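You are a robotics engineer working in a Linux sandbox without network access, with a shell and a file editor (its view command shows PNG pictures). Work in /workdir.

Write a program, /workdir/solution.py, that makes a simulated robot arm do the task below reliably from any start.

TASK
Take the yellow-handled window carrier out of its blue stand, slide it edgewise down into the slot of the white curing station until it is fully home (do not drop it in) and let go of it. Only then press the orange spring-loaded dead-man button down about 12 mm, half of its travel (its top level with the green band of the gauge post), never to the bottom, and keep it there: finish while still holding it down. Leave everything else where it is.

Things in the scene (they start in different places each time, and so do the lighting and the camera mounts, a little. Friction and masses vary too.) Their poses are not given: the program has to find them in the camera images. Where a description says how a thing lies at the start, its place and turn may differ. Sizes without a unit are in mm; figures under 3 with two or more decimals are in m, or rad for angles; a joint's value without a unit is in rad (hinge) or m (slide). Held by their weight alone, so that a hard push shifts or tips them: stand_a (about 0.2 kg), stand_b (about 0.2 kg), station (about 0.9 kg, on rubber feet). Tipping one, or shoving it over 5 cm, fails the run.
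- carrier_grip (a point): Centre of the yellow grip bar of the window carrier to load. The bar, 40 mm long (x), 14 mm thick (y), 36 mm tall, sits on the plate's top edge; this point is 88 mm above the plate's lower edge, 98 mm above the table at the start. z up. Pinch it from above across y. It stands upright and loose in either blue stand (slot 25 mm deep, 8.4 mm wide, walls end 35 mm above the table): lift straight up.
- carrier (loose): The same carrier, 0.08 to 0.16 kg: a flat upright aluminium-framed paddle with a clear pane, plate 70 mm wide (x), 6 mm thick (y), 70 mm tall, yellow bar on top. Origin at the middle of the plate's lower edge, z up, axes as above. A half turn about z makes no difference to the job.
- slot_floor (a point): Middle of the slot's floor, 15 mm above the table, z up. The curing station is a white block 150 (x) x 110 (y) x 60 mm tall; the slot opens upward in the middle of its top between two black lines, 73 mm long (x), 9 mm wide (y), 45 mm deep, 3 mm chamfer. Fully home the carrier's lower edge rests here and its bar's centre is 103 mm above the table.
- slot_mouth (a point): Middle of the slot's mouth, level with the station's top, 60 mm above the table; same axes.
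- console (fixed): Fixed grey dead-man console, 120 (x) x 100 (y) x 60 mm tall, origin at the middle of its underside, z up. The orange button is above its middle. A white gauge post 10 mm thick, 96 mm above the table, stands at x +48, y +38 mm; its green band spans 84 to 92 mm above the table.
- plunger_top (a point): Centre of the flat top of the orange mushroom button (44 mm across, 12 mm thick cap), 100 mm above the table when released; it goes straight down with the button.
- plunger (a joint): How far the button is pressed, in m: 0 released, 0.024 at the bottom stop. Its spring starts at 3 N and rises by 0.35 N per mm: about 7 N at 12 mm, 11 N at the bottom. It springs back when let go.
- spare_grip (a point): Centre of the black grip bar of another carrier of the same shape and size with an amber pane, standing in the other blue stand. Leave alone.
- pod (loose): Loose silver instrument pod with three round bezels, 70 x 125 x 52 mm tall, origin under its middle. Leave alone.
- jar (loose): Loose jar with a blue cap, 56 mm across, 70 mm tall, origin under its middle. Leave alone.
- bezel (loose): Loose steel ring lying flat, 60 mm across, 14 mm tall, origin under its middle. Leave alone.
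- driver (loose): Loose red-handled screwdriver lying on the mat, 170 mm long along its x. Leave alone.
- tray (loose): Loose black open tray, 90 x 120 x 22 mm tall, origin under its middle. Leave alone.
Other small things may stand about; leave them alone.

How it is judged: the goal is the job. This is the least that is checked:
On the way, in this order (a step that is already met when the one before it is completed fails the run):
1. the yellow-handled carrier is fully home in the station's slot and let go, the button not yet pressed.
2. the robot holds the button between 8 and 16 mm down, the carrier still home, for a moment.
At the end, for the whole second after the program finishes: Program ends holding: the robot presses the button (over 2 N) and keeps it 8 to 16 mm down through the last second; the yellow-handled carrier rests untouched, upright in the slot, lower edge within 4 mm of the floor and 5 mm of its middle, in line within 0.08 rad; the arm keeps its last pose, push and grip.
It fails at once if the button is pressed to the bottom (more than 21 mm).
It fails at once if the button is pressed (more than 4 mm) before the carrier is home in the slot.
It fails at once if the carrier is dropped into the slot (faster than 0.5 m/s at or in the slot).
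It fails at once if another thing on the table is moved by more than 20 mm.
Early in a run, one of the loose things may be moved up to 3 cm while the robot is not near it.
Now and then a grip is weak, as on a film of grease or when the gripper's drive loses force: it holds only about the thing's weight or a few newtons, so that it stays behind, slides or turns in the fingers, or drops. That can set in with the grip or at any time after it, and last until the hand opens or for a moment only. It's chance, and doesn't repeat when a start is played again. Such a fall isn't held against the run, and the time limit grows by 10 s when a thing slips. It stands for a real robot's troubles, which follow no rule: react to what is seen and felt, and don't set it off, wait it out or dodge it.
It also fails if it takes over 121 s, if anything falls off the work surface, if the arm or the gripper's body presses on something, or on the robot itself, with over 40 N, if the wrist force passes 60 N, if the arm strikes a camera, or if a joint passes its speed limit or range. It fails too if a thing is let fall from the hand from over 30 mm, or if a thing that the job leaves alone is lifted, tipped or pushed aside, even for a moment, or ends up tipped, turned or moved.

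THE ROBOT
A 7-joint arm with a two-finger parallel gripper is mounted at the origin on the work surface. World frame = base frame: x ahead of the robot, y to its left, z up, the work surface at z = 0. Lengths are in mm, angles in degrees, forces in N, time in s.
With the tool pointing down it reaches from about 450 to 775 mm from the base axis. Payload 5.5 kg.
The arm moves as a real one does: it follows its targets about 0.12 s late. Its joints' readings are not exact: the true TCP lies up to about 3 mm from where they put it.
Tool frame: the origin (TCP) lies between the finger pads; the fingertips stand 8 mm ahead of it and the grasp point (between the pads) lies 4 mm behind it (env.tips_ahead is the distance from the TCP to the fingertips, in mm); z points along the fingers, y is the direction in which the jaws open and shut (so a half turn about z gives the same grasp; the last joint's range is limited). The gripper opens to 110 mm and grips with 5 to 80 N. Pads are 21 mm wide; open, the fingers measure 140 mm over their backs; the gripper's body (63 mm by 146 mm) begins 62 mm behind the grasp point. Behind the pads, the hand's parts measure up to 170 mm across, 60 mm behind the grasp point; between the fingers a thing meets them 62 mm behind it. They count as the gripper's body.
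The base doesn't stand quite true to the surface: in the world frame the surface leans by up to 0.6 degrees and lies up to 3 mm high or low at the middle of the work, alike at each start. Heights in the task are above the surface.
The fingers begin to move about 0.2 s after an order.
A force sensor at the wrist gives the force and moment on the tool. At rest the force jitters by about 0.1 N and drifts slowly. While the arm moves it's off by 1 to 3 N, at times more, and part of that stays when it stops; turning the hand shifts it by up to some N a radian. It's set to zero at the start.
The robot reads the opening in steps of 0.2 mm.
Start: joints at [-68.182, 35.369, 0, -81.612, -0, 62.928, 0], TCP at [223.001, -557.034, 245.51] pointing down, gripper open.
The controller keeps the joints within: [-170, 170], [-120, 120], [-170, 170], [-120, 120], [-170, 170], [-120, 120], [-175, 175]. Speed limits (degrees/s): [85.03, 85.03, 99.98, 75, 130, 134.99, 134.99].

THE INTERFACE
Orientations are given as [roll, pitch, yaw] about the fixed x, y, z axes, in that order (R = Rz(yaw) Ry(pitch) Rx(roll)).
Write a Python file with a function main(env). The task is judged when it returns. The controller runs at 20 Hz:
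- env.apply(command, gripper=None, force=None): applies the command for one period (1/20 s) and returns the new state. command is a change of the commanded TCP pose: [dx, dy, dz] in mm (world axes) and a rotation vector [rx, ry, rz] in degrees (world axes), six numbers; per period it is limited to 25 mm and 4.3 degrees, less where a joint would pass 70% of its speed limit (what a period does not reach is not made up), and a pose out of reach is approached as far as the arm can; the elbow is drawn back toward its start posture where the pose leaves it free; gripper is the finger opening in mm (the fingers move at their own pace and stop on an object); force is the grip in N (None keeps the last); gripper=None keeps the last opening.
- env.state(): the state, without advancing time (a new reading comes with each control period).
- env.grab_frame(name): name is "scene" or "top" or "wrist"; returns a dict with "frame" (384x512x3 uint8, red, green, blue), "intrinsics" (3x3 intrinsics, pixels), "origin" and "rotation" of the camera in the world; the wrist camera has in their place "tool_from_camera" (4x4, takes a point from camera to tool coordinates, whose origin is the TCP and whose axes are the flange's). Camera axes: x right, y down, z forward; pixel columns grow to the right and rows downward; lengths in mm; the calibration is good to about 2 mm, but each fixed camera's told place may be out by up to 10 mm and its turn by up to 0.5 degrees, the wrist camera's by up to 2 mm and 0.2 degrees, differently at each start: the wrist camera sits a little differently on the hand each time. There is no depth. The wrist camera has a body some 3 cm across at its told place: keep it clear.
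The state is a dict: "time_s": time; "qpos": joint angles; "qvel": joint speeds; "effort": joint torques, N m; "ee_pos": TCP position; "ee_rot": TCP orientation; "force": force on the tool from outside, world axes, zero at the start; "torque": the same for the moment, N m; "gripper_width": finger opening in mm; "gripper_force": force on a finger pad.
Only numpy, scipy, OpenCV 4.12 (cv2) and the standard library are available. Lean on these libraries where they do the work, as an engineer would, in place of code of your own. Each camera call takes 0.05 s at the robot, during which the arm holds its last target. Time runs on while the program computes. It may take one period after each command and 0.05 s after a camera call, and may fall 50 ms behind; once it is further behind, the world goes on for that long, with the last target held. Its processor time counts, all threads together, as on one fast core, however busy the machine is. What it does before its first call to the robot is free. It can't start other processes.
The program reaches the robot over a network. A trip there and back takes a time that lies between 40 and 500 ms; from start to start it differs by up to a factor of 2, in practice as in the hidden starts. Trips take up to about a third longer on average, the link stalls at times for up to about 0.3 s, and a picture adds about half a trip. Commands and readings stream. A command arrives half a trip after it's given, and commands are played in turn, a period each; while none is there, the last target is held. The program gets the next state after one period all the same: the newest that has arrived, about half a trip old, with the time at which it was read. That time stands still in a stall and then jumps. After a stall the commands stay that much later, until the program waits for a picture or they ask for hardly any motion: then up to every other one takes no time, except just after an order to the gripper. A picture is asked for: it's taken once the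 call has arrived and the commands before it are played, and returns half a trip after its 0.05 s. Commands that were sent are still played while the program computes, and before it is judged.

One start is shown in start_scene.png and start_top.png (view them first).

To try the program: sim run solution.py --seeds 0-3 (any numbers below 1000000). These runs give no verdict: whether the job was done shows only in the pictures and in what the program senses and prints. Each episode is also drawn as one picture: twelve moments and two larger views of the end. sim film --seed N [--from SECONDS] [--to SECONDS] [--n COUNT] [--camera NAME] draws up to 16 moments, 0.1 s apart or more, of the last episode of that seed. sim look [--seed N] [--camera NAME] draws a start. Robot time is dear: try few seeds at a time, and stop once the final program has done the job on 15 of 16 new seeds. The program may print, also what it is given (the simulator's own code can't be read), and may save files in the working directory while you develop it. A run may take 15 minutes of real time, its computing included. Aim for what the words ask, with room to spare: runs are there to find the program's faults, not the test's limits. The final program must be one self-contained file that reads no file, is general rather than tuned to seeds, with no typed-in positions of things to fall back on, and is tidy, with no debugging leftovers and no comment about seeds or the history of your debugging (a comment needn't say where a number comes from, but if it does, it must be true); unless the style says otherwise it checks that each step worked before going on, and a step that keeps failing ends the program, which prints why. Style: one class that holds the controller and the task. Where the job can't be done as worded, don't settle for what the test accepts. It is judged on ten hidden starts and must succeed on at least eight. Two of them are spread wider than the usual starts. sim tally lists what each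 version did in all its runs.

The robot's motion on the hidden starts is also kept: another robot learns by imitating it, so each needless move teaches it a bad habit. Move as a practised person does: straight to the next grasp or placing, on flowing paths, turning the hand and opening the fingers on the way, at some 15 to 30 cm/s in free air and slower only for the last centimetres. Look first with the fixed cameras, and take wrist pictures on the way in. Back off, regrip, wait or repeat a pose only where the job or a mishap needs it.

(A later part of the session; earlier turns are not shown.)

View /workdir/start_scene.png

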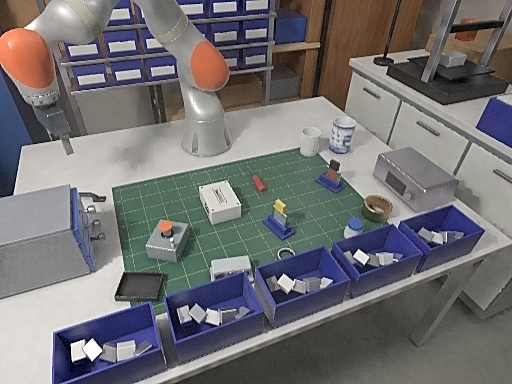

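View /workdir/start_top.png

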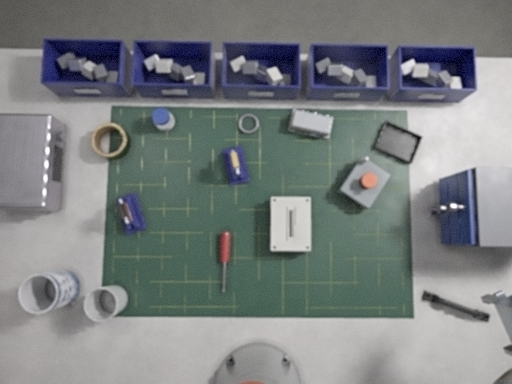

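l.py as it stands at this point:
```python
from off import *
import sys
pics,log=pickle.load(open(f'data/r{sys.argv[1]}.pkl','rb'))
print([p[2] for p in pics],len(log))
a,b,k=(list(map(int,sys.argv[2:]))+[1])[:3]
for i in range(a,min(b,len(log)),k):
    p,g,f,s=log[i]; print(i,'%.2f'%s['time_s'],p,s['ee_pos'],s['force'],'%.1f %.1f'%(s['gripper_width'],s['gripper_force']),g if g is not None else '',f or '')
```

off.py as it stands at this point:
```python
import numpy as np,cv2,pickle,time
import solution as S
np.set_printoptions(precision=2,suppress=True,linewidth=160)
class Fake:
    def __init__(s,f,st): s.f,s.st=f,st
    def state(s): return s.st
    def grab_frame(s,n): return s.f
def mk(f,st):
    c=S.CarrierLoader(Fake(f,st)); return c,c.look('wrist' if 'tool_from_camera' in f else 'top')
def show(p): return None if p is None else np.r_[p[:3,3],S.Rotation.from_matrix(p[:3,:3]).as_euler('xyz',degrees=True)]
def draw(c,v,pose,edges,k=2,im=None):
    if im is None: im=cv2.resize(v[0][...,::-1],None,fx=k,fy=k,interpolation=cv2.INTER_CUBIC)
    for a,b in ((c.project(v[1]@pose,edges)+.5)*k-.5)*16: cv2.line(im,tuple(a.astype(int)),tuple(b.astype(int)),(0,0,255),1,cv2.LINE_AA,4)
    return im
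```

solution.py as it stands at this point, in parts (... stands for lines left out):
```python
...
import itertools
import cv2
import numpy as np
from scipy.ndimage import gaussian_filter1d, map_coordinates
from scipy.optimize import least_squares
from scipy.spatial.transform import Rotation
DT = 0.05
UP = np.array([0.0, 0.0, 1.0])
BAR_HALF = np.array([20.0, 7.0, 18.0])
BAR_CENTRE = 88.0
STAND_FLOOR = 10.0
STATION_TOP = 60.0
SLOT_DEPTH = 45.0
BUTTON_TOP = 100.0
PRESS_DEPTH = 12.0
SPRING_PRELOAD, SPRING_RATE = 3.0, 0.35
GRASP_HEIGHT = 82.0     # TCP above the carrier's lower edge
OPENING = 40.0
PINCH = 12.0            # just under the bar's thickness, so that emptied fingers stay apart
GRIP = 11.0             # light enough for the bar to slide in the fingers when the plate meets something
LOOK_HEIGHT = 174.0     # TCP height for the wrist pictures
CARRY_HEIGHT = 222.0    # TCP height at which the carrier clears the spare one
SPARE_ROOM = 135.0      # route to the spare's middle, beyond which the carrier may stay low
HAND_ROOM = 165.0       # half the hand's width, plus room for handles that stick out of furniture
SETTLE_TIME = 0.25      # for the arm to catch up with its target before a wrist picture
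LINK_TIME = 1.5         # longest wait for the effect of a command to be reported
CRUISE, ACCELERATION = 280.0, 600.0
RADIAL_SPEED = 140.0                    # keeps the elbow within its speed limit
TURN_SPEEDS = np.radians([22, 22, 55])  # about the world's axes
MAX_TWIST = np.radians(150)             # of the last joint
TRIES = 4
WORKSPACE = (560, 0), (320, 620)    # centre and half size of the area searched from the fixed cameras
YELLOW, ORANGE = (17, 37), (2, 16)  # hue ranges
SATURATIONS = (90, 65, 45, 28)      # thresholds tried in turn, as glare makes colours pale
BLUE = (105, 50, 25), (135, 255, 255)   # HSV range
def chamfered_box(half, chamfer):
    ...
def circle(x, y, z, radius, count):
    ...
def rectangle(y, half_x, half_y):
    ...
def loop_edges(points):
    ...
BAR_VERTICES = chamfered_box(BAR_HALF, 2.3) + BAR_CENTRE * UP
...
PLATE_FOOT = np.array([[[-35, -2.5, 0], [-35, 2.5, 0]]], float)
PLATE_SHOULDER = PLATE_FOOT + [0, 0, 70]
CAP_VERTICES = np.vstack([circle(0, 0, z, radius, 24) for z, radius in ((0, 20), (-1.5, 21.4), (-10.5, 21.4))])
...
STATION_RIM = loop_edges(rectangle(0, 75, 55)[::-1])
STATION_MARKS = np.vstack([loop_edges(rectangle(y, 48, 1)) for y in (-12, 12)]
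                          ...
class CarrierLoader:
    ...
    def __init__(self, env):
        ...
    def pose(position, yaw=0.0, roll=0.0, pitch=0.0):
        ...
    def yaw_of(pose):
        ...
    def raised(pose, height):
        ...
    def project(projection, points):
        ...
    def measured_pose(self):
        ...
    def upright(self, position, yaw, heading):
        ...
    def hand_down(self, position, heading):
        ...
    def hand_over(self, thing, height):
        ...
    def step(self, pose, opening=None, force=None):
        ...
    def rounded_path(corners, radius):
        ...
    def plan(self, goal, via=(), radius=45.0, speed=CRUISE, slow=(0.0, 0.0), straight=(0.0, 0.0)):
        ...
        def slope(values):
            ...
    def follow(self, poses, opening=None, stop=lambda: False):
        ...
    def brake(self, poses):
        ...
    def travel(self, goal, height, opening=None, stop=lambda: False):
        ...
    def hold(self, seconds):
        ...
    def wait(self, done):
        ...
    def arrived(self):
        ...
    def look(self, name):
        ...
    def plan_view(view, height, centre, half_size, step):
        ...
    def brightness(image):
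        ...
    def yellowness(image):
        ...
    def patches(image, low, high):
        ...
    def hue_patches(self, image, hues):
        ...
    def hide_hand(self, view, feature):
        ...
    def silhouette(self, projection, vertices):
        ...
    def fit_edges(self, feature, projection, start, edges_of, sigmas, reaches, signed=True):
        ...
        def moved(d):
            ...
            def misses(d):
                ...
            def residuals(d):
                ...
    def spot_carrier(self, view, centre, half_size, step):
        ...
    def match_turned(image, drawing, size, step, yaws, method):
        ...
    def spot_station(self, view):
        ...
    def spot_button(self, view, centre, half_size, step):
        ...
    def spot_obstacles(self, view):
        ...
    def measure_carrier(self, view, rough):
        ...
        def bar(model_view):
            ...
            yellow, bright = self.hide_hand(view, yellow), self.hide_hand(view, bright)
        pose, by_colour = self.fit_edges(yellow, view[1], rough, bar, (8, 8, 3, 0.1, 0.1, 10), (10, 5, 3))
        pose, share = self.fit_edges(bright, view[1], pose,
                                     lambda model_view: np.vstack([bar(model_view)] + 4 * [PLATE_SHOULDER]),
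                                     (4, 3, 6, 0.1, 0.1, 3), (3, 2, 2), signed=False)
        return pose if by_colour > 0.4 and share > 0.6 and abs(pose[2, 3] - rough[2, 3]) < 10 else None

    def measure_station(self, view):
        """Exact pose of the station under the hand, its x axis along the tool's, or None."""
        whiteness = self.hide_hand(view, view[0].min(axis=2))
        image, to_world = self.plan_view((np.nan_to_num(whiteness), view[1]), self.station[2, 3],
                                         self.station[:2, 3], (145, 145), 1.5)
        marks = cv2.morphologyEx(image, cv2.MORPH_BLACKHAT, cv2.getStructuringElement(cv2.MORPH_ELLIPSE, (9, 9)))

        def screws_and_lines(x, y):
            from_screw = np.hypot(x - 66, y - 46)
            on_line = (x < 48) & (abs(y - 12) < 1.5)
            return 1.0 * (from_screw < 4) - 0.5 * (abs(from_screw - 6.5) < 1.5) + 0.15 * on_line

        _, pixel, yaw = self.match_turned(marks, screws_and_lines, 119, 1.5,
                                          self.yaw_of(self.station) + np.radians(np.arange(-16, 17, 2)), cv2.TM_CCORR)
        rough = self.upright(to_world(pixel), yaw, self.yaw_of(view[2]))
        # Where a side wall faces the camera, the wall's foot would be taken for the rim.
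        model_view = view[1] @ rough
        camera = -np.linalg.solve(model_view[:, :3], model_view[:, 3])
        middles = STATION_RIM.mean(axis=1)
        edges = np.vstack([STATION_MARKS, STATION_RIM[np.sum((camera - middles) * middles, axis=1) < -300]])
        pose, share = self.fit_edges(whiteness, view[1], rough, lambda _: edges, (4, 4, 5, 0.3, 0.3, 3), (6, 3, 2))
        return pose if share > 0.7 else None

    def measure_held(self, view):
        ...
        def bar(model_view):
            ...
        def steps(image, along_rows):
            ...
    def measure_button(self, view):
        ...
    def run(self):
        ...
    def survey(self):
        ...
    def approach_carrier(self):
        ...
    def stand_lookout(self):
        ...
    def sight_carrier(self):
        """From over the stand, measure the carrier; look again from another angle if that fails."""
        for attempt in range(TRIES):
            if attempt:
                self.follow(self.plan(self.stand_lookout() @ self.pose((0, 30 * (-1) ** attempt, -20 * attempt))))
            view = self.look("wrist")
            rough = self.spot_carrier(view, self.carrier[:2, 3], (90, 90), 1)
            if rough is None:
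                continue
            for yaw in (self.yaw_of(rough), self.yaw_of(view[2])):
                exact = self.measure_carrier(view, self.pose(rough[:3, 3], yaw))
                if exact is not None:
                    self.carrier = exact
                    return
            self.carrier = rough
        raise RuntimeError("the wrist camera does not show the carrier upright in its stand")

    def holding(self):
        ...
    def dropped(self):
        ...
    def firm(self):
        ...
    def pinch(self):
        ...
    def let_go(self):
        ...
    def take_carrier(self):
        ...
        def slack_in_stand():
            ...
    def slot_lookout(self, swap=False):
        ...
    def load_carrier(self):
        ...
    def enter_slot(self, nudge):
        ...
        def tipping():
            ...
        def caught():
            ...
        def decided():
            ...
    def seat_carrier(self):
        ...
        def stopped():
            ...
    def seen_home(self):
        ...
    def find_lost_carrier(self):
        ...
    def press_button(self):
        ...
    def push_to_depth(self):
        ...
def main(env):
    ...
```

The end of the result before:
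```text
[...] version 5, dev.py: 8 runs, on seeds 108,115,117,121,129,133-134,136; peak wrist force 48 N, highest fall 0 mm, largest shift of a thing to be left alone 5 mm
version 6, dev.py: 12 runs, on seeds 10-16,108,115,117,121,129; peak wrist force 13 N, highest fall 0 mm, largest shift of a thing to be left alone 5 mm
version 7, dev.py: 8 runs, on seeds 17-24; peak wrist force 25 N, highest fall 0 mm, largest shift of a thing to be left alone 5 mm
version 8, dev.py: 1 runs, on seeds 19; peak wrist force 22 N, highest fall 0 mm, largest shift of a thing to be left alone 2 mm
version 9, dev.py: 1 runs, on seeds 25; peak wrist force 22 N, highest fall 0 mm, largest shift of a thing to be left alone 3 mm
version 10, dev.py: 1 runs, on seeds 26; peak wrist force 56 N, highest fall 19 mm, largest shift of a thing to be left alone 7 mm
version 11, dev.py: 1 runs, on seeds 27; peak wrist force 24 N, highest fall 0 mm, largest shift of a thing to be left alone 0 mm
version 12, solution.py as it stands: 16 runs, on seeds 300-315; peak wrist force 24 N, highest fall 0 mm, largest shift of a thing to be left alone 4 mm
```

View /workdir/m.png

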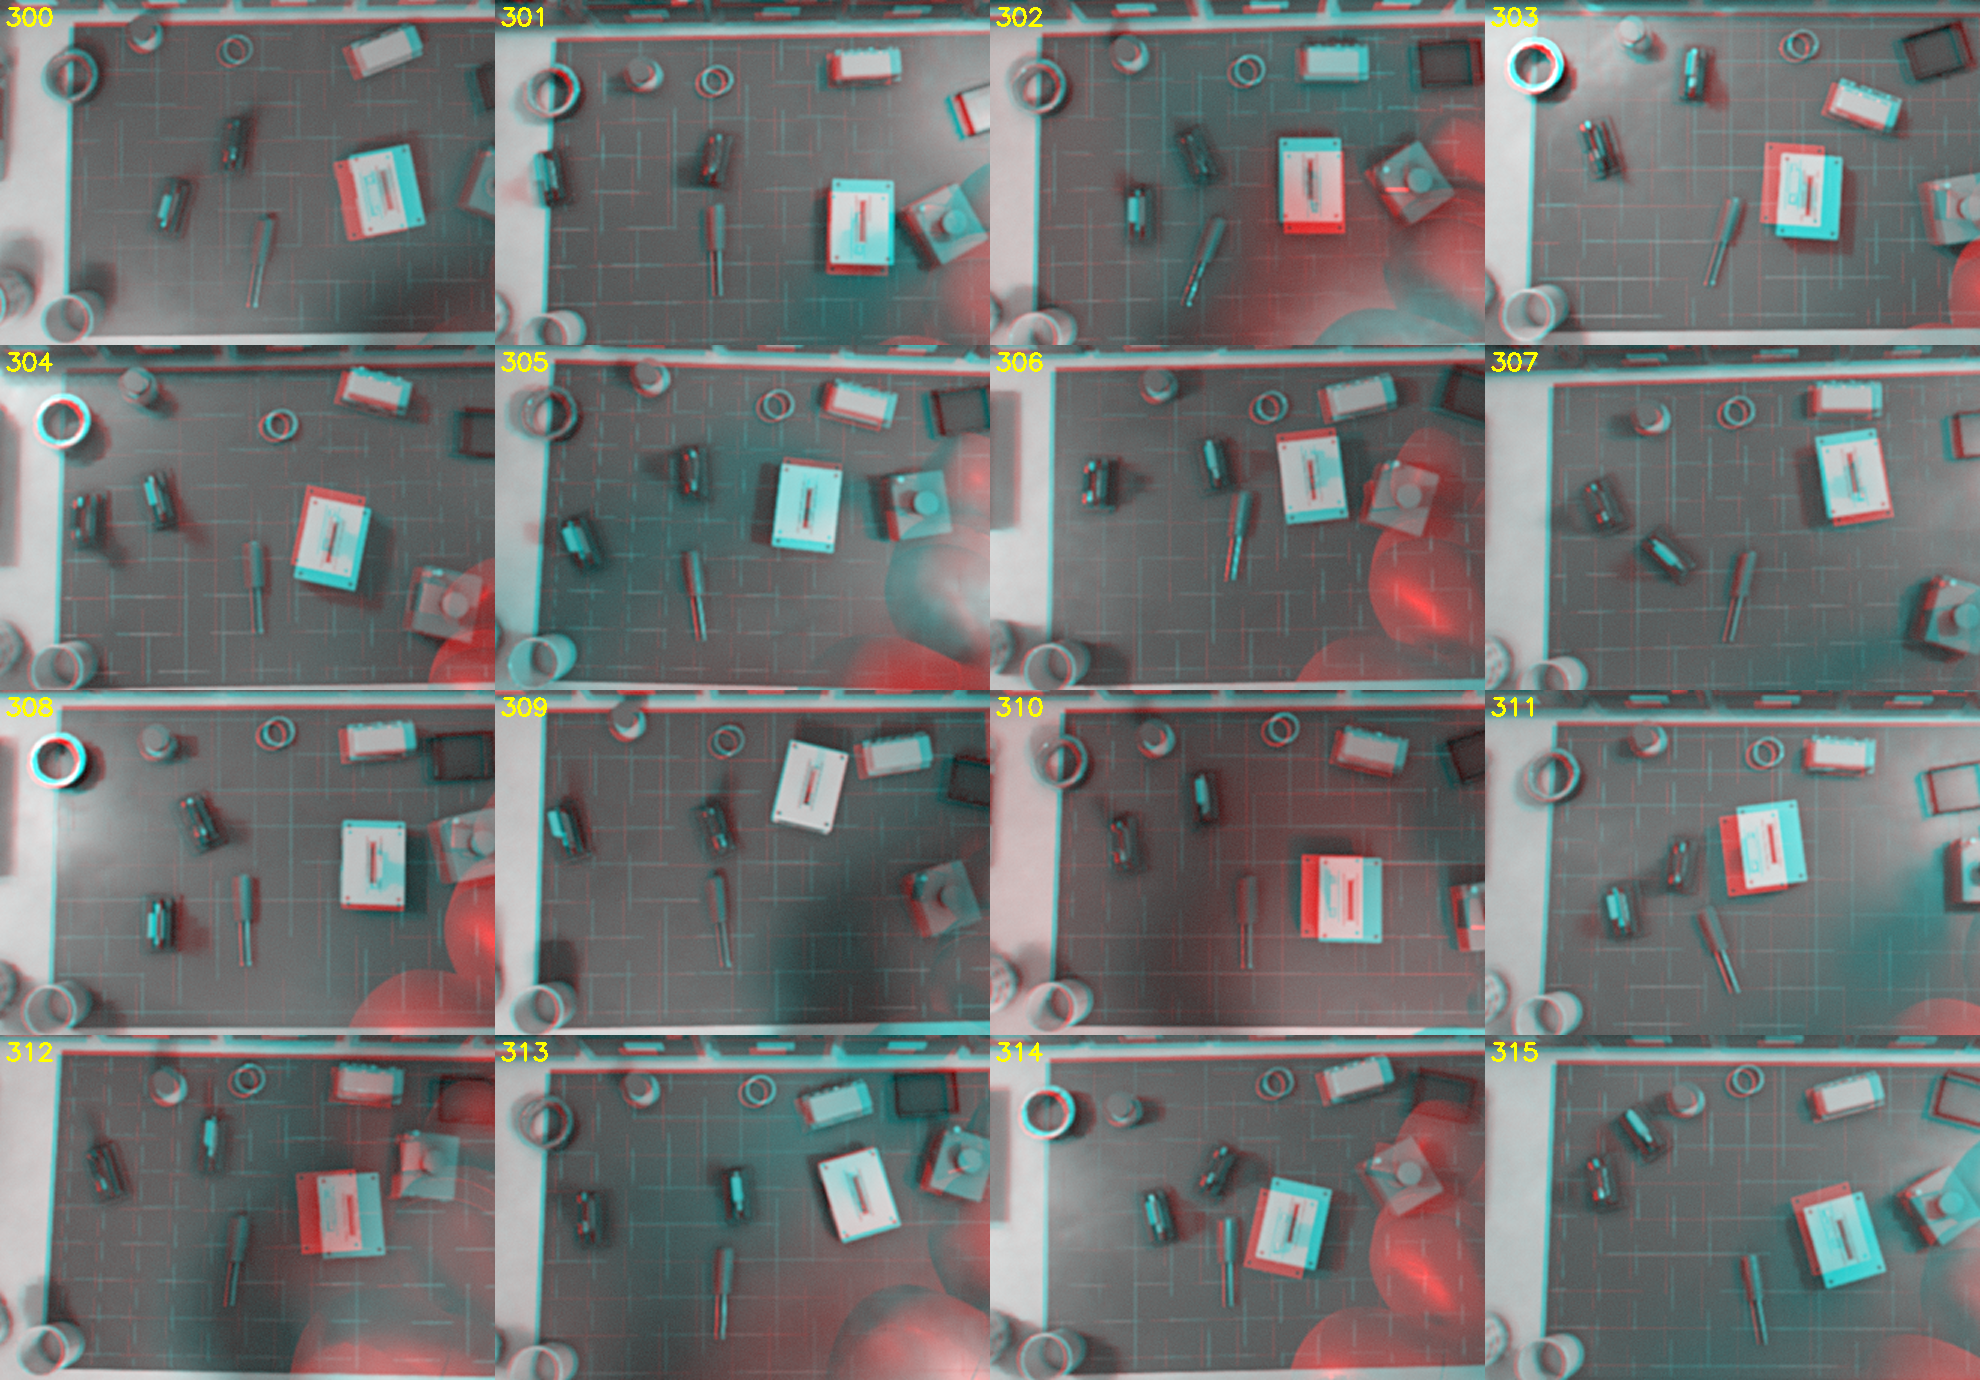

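```bash
cd /workdir; python3 l.py 35 92 135 3; sim film --seed 26 --from 6 --to 8.2 --n 12 --camera wrist; cat > t12.py <<'E'
from off import *
Fake.apply=lambda s,*a: s.st
ims=[]
for r,js in ((28,(1,2)),(31,(1,2)),(16,(1,2)),(1,(1,2)),(0,(1,2))):
    pics,log=pickle.load(open(f'data/r{r}.pkl','rb')); g=[]
    c,v=mk(*pics[1][:2]); q=c.measure_carrier(v,c.spot_carrier(v,v[2][:2,3],(90,90),1))
    for j in js:
        c,v=mk(*pics[j][:2]); P=v[1]@q
        H=P@np.array([[0,.25,-75],[.25,0,-45],[0,0,0],[0,0,1]])
        g.append(cv2.warpPerspective(v[0],H,(360,600),flags=cv2.INTER_CUBIC|cv2.WARP_INVERSE_MAP)[...,::-1].copy()); cv2.line(g[-1],(180,0),(180,600),(0,0,255)); cv2.line(g[-1],(80,0),(80,600),(0,0,255))
    ims.append(np.vstack(g))
cv2.imwrite('m.png',np.hstack(ims))
E
python3 t12.py; ls -t pics | head -1
```

View /workdir/m.png

```text
[0, 81, 162, 226, 261] 308
92 5.72 [538.68 218.4  107.35] [561.91 199.42 169.79] [-0.19 -0.73  0.84] 39.9 0.0  
95 5.83 [538.68 218.4   94.42] [556.52 204.02 163.92] [ 0.13 -0.53 -0.14] 39.9 0.0  
98 6.04 [538.68 218.4   89.83] [542.32 215.89 139.76] [-1.21  1.23  0.49] 39.9 0.0  
101 6.19 [538.68 218.4   89.7 ] [538.98 218.31 114.73] [-0.47  0.52 -1.34] 39.9 0.0  
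104 6.33 [538.68 218.4   89.7 ] [538.63 218.37  99.75] [-0.14  0.08 -0.58] 39.9 0.0  
107 6.50 [538.68 218.4   89.7 ] [538.58 218.36  90.85] [-0.    0.37 -0.42] 39.9 0.0  
110 6.61 [538.68 218.4   89.7 ] [538.63 218.38  89.85] [-0.34  0.4  -0.08] 39.9 0.0  
113 6.76 [538.68 218.4   89.7 ] [538.68 218.4   89.71] [-0.13  0.39 -0.09] 23.5 0.0  
116 6.94 [538.68 218.4   89.7 ] [538.67 218.38  89.68] [-0.03  0.37 -0.36] 14.0 11.0  
119 7.08 [538.68 218.4   93.24] [538.66 218.39  89.69] [-0.14  0.18 -0.39] 14.0 11.0  
122 7.22 [538.68 218.4  108.95] [538.67 218.38  89.68] [ 0.14  0.31 -0.31] 14.0 11.0  
125 7.39 [538.7  218.04 136.57] [538.67 218.38  89.68] [-0.34  0.31 -0.25] 14.0 11.0  
128 7.53 [539.25 209.05 160.7 ] [538.57 218.35  91.13] [-0.08  0.01 -1.95] 14.0 11.0  
131 7.66 [539.97 187.64 172.7 ] [538.52 218.32  99.75] [-0.48  0.36 -2.62] 14.0 11.0  
134 7.84 [539.44 154.7  174.01] [538.71 218.08 127.49] [ 0.74  1.73 -1.36] 14.0 11.0  
picture: /workdir/pics/part_1_26.png
part_1_26.png
```

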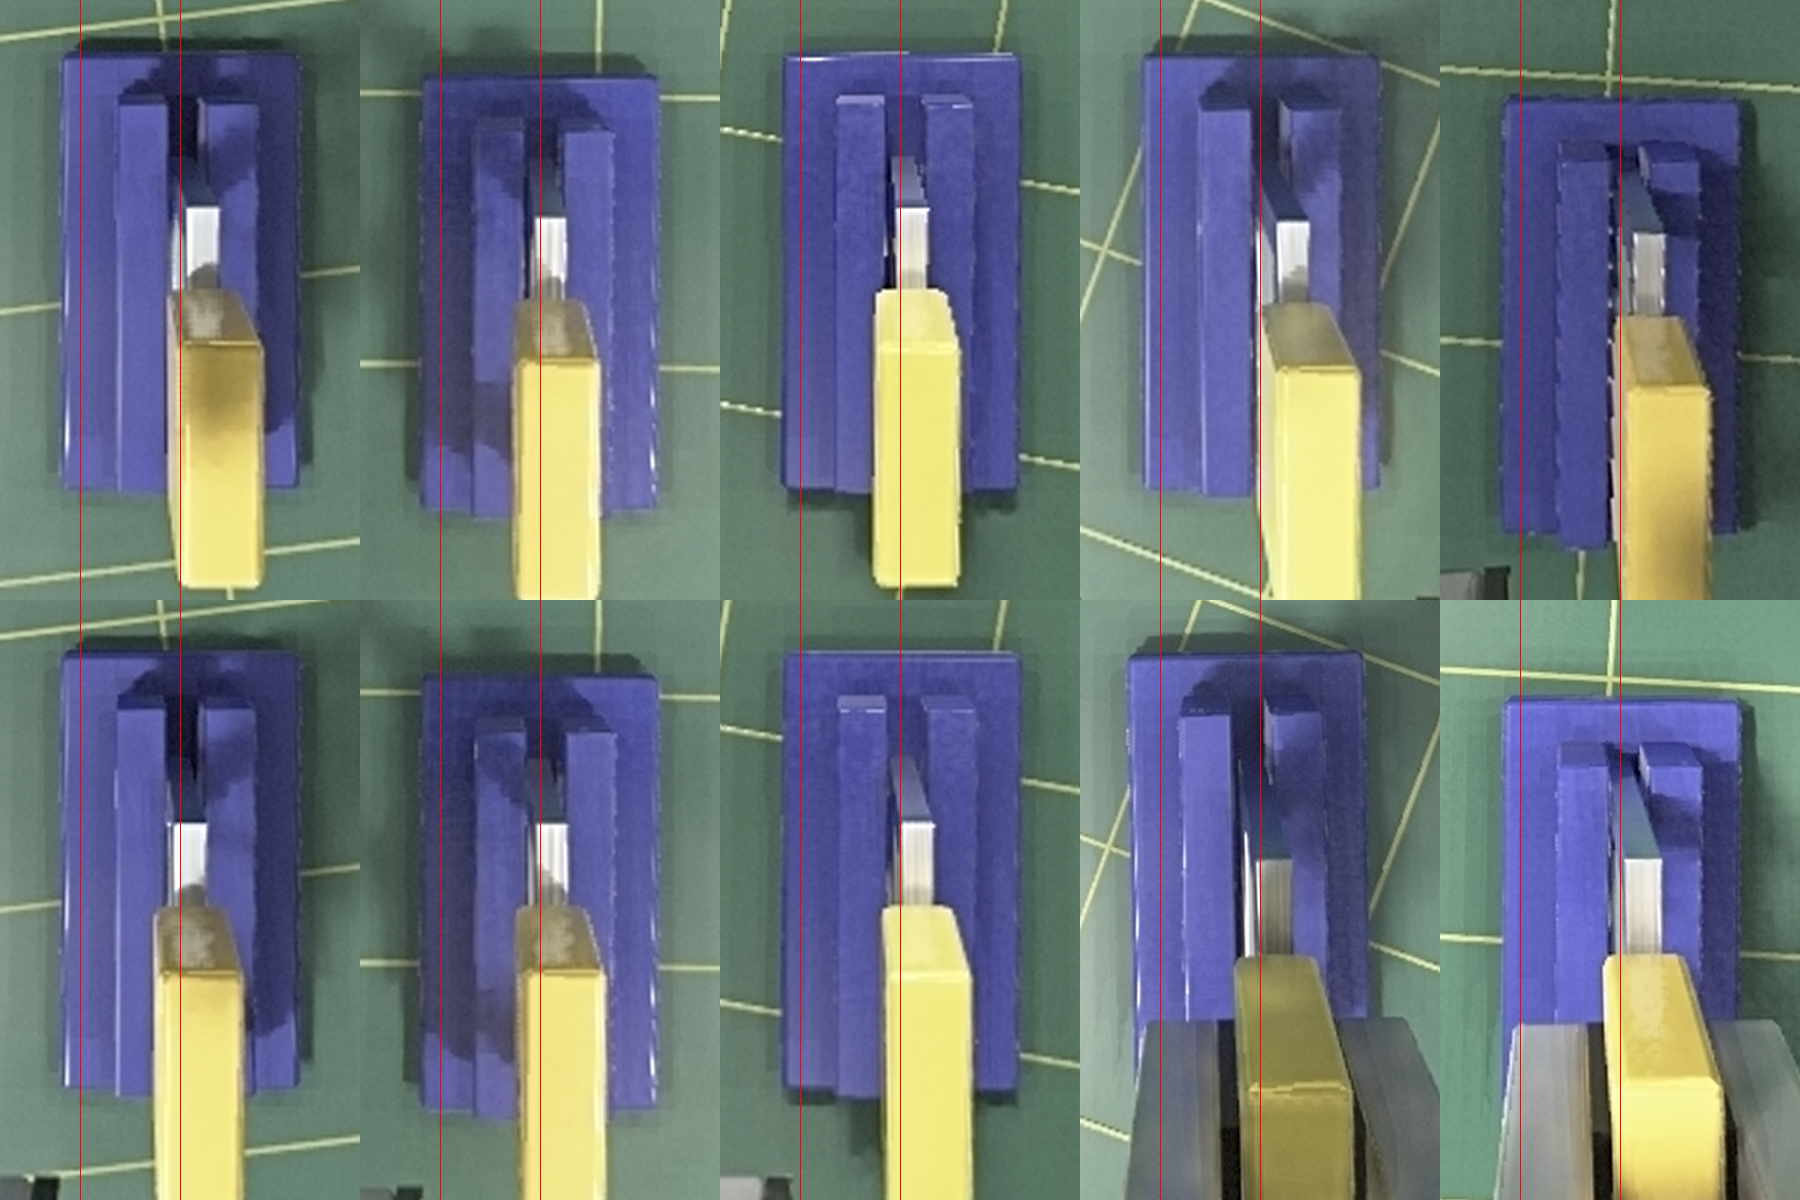

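```bash
cd /workdir; python3 - <<'E'
s=open('solution.py').read()
def rep(a,b):
    global s
    assert a in s,a
    s=s.replace(a,b)
rep('''    def measure_station(''','''    def measure_jaws(self, view):
        """How far to the side (tool y) of the TCP the wrist camera sees the middle of the open jaws."""
        inner = self.state["gripper_width"] / 2
        rim = np.array([[-10.5, inner, 8], [10.5, inner, 8], [10.5, inner, -14]])
        edges = np.vstack([loop_edges(pad)[:2] for pad in (rim[::-1], rim * [1, -1, 1])])
        pose, share = self.fit_edges(self.brightness(view[0]), view[1] @ view[2], np.eye(4), lambda _: edges,
                                     (1, 4, 2, 0.1, 0.1, 0.1), (9, 4, 2))
        self.dbg = share, pose[:3, 3]
        return pose[1, 3] if share > 0.6 else 0.0

    def measure_station(''')
open('solution.py','w').write(s)
E
cat > t13.py <<'E'
from off import *
Fake.apply=lambda s,*a: s.st
ims=[]
for r in range(37):
    pics,log=pickle.load(open(f'data/r{r}.pkl','rb'))
    w=[p for p in pics if 'tool_from_camera' in p[0]]
    hs=[p for p in w if abs(p[1]['gripper_width']-14)<1 and p[1]['ee_pos'][2]>160]
    if not hs: continue
    c,v=mk(*w[0][:2]); y=c.measure_jaws(v); d=c.dbg
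    c,v=mk(*hs[0][:2]); c.held=c.pose((0,0,82),roll=np.pi); h=c.measure_held(v)
    print(r,'%.2f'%y,'%.2f'%h[1,3],'diff %.2f'%(y-h[1,3]),'%.2f'%d[0],d[1])
E
python3 t13.py
```

```text
0 1.16 0.18 diff 0.98 0.68 [-0.11  1.16 -0.67]
1 2.13 1.71 diff 0.42 0.93 [-0.09  2.13  0.5 ]
2 0.67 0.49 diff 0.18 0.88 [-0.4   0.67 -0.43]
3 2.13 2.00 diff 0.13 0.96 [-0.08  2.13  0.56]
4 1.17 0.32 diff 0.85 0.68 [-0.19  1.17 -0.46]
5 0.00 1.55 diff -1.55 0.53 [-0.16  2.56 -1.41]
6 -0.31 -0.27 diff -0.04 0.84 [-0.09 -0.31  0.6 ]
7 0.91 0.64 diff 0.27 0.84 [-0.64  0.91  0.66]
8 1.46 1.23 diff 0.22 0.88 [0.24 1.46 0.69]
9 0.94 0.90 diff 0.04 0.93 [-0.42  0.94  1.78]
10 2.70 2.12 diff 0.57 0.68 [-0.58  2.7   0.14]
11 2.46 2.48 diff -0.02 1.00 [-0.38  2.46  1.73]
12 1.42 0.59 diff 0.83 0.61 [-0.61  1.42  0.28]
13 0.94 0.90 diff 0.04 0.95 [-0.4   0.94  1.89]
14 1.49 1.22 diff 0.27 0.88 [0.17 1.49 0.57]
15 0.00 1.58 diff -1.58 0.54 [-0.29  2.51 -1.23]
16 -0.30 -0.36 diff 0.06 0.86 [-0.04 -0.3   0.6 ]
17 1.42 0.72 diff 0.69 0.61 [-0.61  1.42  0.28]
18 2.08 2.10 diff -0.02 0.98 [0.23 2.08 1.33]
19 0.90 0.25 diff 0.65 0.82 [-0.27  0.9  -0.77]
20 1.17 0.84 diff 0.32 0.65 [-0.74  1.17 -0.52]
21 -0.05 -0.08 diff 0.03 0.79 [-0.3  -0.05 -0.29]
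22 0.85 0.34 diff 0.51 0.82 [-0.42  0.85 -0.79]
23 2.62 2.48 diff 0.14 0.96 [-0.2   2.62  0.4 ]
24 1.62 0.99 diff 0.63 0.75 [-0.31  1.62 -1.38]
26 0.64 0.30 diff 0.34 0.95 [ 0.57  0.64 -0.32]
27 0.73 0.69 diff 0.03 0.77 [-0.45  0.73  0.05]
28 1.18 1.14 diff 0.03 0.81 [-0.67  1.18 -0.22]
29 0.56 0.48 diff 0.08 0.80 [0.19 0.56 1.23]
30 0.97 0.73 diff 0.24 0.79 [-0.5   0.97 -1.51]
31 1.10 0.74 diff 0.36 0.79 [-0.69  1.1  -0.74]
32 0.00 2.44 diff -2.44 0.55 [-0.43  2.17 -0.74]
33 1.94 1.85 diff 0.09 0.89 [0.01 1.94 0.43]
34 2.58 1.92 diff 0.65 0.74 [-0.55  2.58 -0.74]
35 1.27 0.56 diff 0.71 0.93 [0.28 1.27 0.63]
36 -0.36 -2.00 diff 1.64 0.98 [-0.18 -0.36  1.14]
```

```bash
cd /workdir; python3 - <<'E'
s=open('solution.py').read()
def rep(a,b):
    global s
    assert a in s,a
    s=s.replace(a,b)
rep("        self.dbg = share, pose[:3, 3]\n        return pose[1, 3] if share > 0.6 else 0.0","        return np.clip(pose[1, 3], -3, 3) if share > 0.45 else 0.0")
rep('''                    self.carrier = exact
''','''                    # Take out the camera's sideways error, or the pinch would drag the stand along.
                    exact[:3, 3] -= self.measure_jaws(view) * view[2][:3, 1]
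                    self.carrier = exact
''')
open('solution.py','w').write(s)
E
grep -n -i "dbg\|seed" solution.py; awk 'length>120' solution.py; sim run solution.py --seeds 400-407 | grep -v drawn; sim tally | tail -1
```

```text
seed 400: ran (22.07 s, 0.16 s of it while the program computed)
  peaks (forces smoothed over 0.04 s; joint_speed as a share of its limit): {'wrist_N': 19.61, 'joint_speed': 0.55}
  printed:
    The button is 11.8 mm down and pushes back with 7.0 N.
    Done: the carrier is home and the button is held half down.
seed 401: ran (21.62 s, 0.16 s of it while the program computed)
  peaks (forces smoothed over 0.04 s; joint_speed as a share of its limit): {'wrist_N': 21.05, 'joint_speed': 0.33}
  printed:
    The button is 11.6 mm down and pushes back with 6.8 N.
    Done: the carrier is home and the button is held half down.
seed 402: ran (20.77 s, 0.16 s of it while the program computed)
  peaks (forces smoothed over 0.04 s; joint_speed as a share of its limit): {'wrist_N': 23.17, 'joint_speed': 0.36}
  printed:
    The button is 11.8 mm down and pushes back with 7.1 N.
    Done: the carrier is home and the button is held half down.
seed 403: ran (22.53 s, 0.16 s of it while the program computed)
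  peaks (forces smoothed over 0.04 s; joint_speed as a share of its limit): {'wrist_N': 21.13, 'joint_speed': 0.53}
  printed:
    The button is 11.7 mm down and pushes back with 7.0 N.
    Done: the carrier is home and the button is held half down.
seed 404: ran (22.11 s, 0.17 s of it while the program computed)
  peaks (forces smoothed over 0.04 s; joint_speed as a share of its limit): {'wrist_N': 17.92, 'joint_speed': 0.36}
  printed:
    The button is 11.7 mm down and pushes back with 7.0 N.
    Done: the carrier is home and the button is held half down.
seed 405: ran (21.66 s, 0.2 s of it while the program computed)
  peaks (forces smoothed over 0.04 s; joint_speed as a share of its limit): {'wrist_N': 23.39, 'joint_speed': 0.32}
  printed:
    The button is 11.5 mm down and pushes back with 6.9 N.
    Done: the carrier is home and the button is held half down.
seed 406: ran (24.0 s, 0.19 s of it while the program computed)
  peaks (forces smoothed over 0.04 s; joint_speed as a share of its limit): {'wrist_N': 21.68, 'joint_speed': 0.36}
  printed:
    The grip has gone weak: gripping again.
    The button is 11.6 mm down and pushes back with 6.9 N.
    Done: the carrier is home and the button is held half down.
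seed 407: ran (21.27 s, 0.17 s of it while the program computed)
  peaks (forces smoothed over 0.04 s; joint_speed as a share of its limit): {'wrist_N': 20.55, 'joint_speed': 0.45}
  printed:
    The button is 11.6 mm down and pushes back with 7.0 N.
    Done: the carrier is home and the button is held half down.
8 run
version 13, solution.py as it stands: 8 runs, on seeds 400-407; peak wrist force 23 N, highest fall 0 mm, largest shift of a thing to be left alone 0 mm
```

```bash
cd /workdir; sim run solution.py --seeds 408-415 | grep -v drawn; sim tally | tail -1; python3 -c "
import cv2,numpy as np,glob
ims=[]
for s in range(400,416):
    im=cv2.imread(glob.glob(f'pics/film_*_{s}.png')[0]); e=np.hstack([im[845:1065,230:440],im[785:1005,760:1160]]); cv2.putText(e,str(s),(5,25),0,.8,(0,255,255),2); ims.append(e)
ims+=[ims[0]*0]*2
cv2.imwrite('m.png',np.vstack([np.hstack(ims[i:i+3]) for i in range(0,18,3)]))
"
```

View /workdir/m.png

```text
seed 408: ran (19.62 s, 0.12 s of it while the program computed)
  peaks (forces smoothed over 0.04 s; joint_speed as a share of its limit): {'wrist_N': 22.51, 'joint_speed': 0.46}
  printed:
    The button is 11.7 mm down and pushes back with 6.8 N.
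    Done: the carrier is home and the button is held half down.
seed 409: ran (20.41 s, 0.15 s of it while the program computed)
  peaks (forces smoothed over 0.04 s; joint_speed as a share of its limit): {'wrist_N': 20.3, 'joint_speed': 0.33}
  printed:
    The button is 11.5 mm down and pushes back with 6.7 N.
    Done: the carrier is home and the button is held half down.
seed 410: ran (22.1 s, 0.1 s of it while the program computed)
  peaks (forces smoothed over 0.04 s; joint_speed as a share of its limit): {'wrist_N': 22.78, 'joint_speed': 0.43}
  printed:
    The button is 12.5 mm down and pushes back with 6.5 N.
    Done: the carrier is home and the button is held half down.
seed 411: ran (20.87 s, 0.16 s of it while the program computed)
  peaks (forces smoothed over 0.04 s; joint_speed as a share of its limit): {'wrist_N': 22.39, 'joint_speed': 0.39}
  printed:
    The button is 11.6 mm down and pushes back with 7.0 N.
    Done: the carrier is home and the button is held half down.
seed 412: ran (20.22 s, 0.17 s of it while the program computed)
  peaks (forces smoothed over 0.04 s; joint_speed as a share of its limit): {'wrist_N': 22.29, 'joint_speed': 0.39}
  printed:
    The button is 11.8 mm down and pushes back with 6.9 N.
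    Done: the carrier is home and the button is held half down.
seed 413: ran (18.19 s, 0.11 s of it while the program computed)
  peaks (forces smoothed over 0.04 s; joint_speed as a share of its limit): {'wrist_N': 21.71, 'joint_speed': 0.33}
  printed:
    The button is 11.7 mm down and pushes back with 7.0 N.
    Done: the carrier is home and the button is held half down.
seed 414: ran (22.35 s, 0.15 s of it while the program computed)
  peaks (forces smoothed over 0.04 s; joint_speed as a share of its limit): {'wrist_N': 20.34, 'joint_speed': 0.38}
  printed:
    The grip has gone weak: gripping again.
    The button is 11.9 mm down and pushes back with 7.2 N.
    Done: the carrier is home and the button is held half down.
seed 415: ran (25.52 s, 0.17 s of it while the program computed)
  peaks (forces smoothed over 0.04 s; joint_speed as a share of its limit): {'wrist_N': 20.99, 'joint_speed': 0.38}
  printed:
    The grip has gone weak: gripping again.
    The button is 11.9 mm down and pushes back with 7.2 N.
    Done: the carrier is home and the button is held half down.
8 run
version 13, solution.py as it stands: 16 runs, on seeds 400-415; peak wrist force 23 N, highest fall 0 mm, largest shift of a thing to be left alone 0 mm
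```

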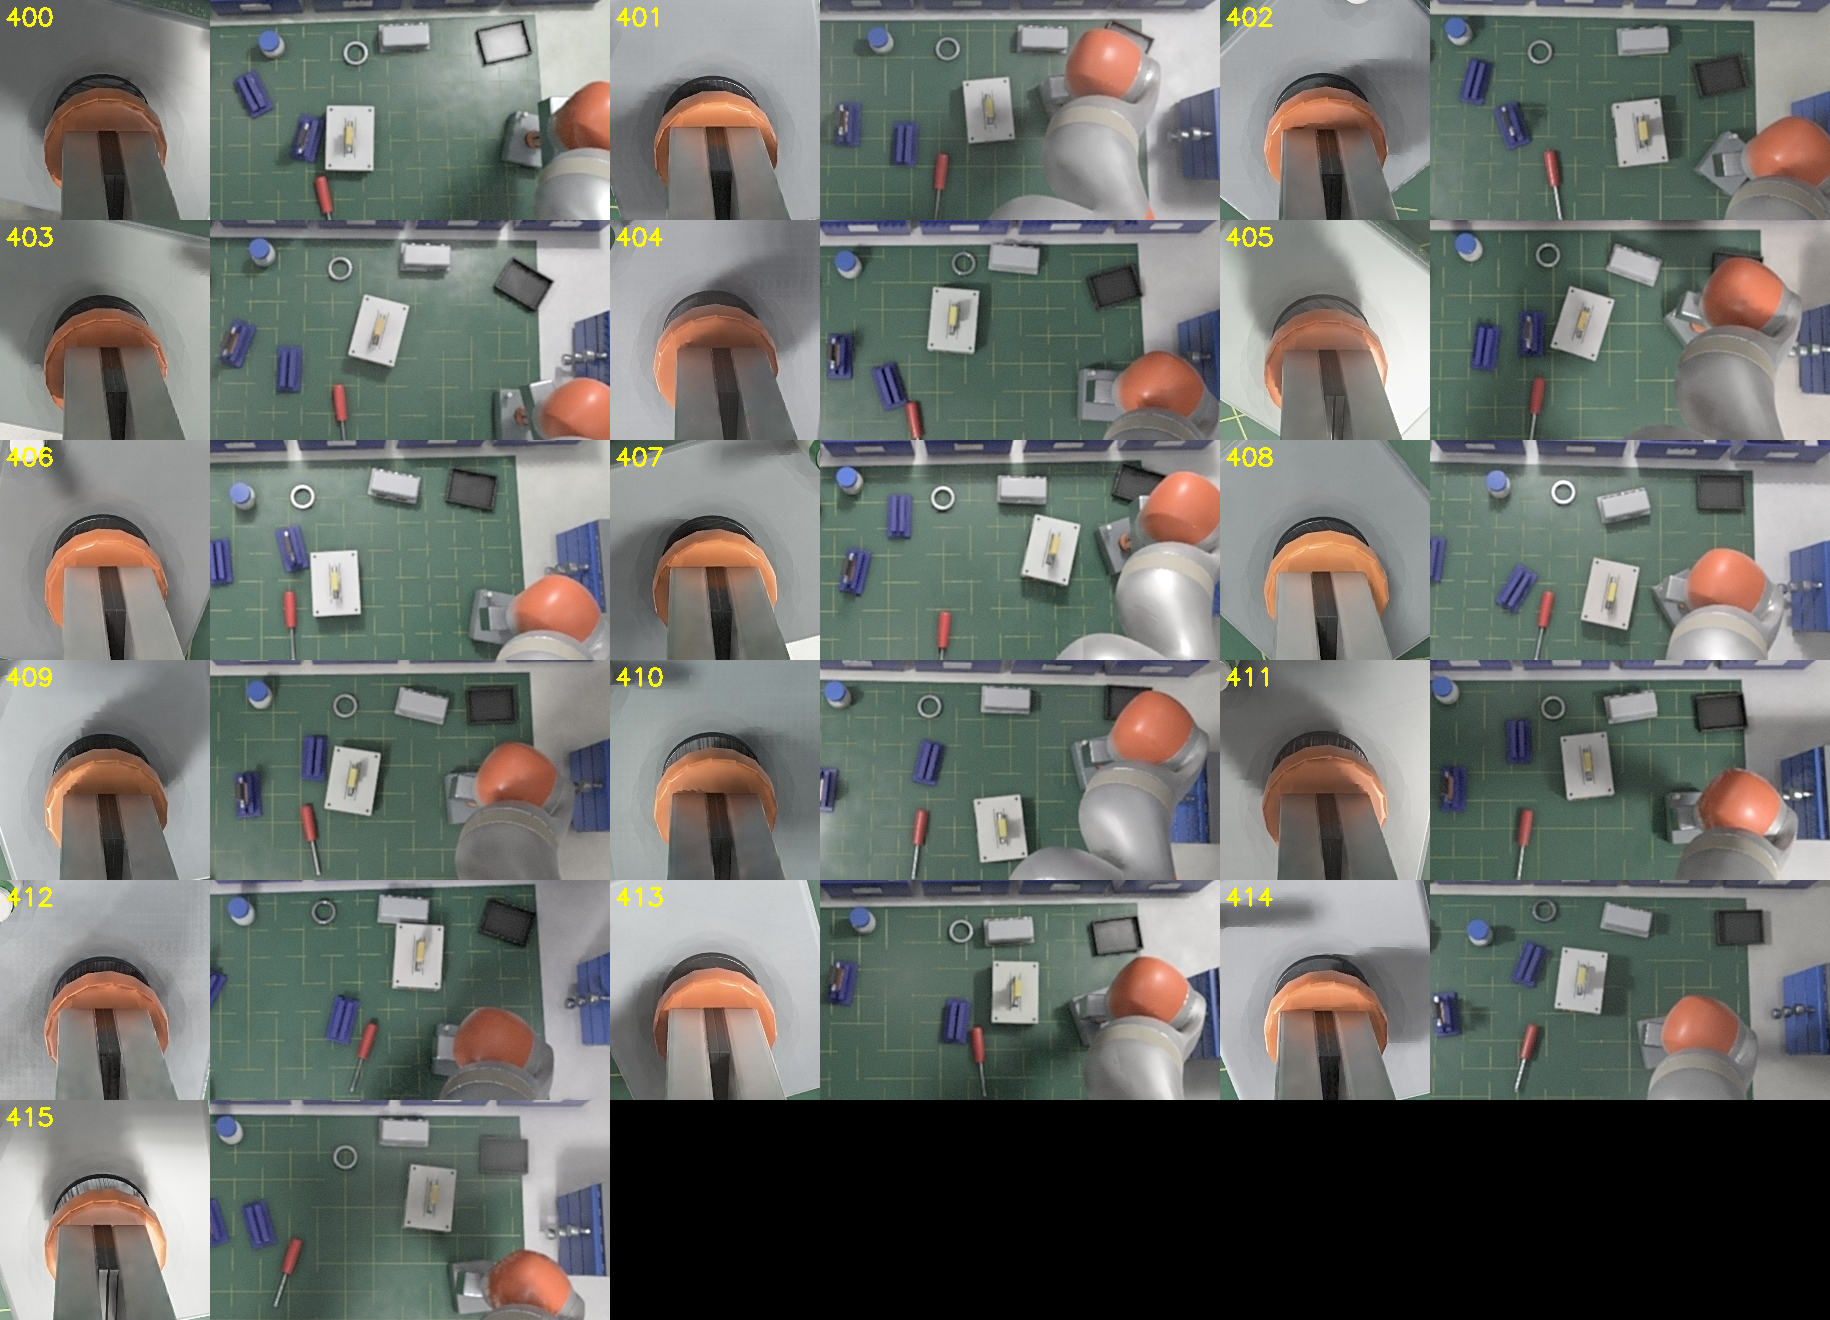

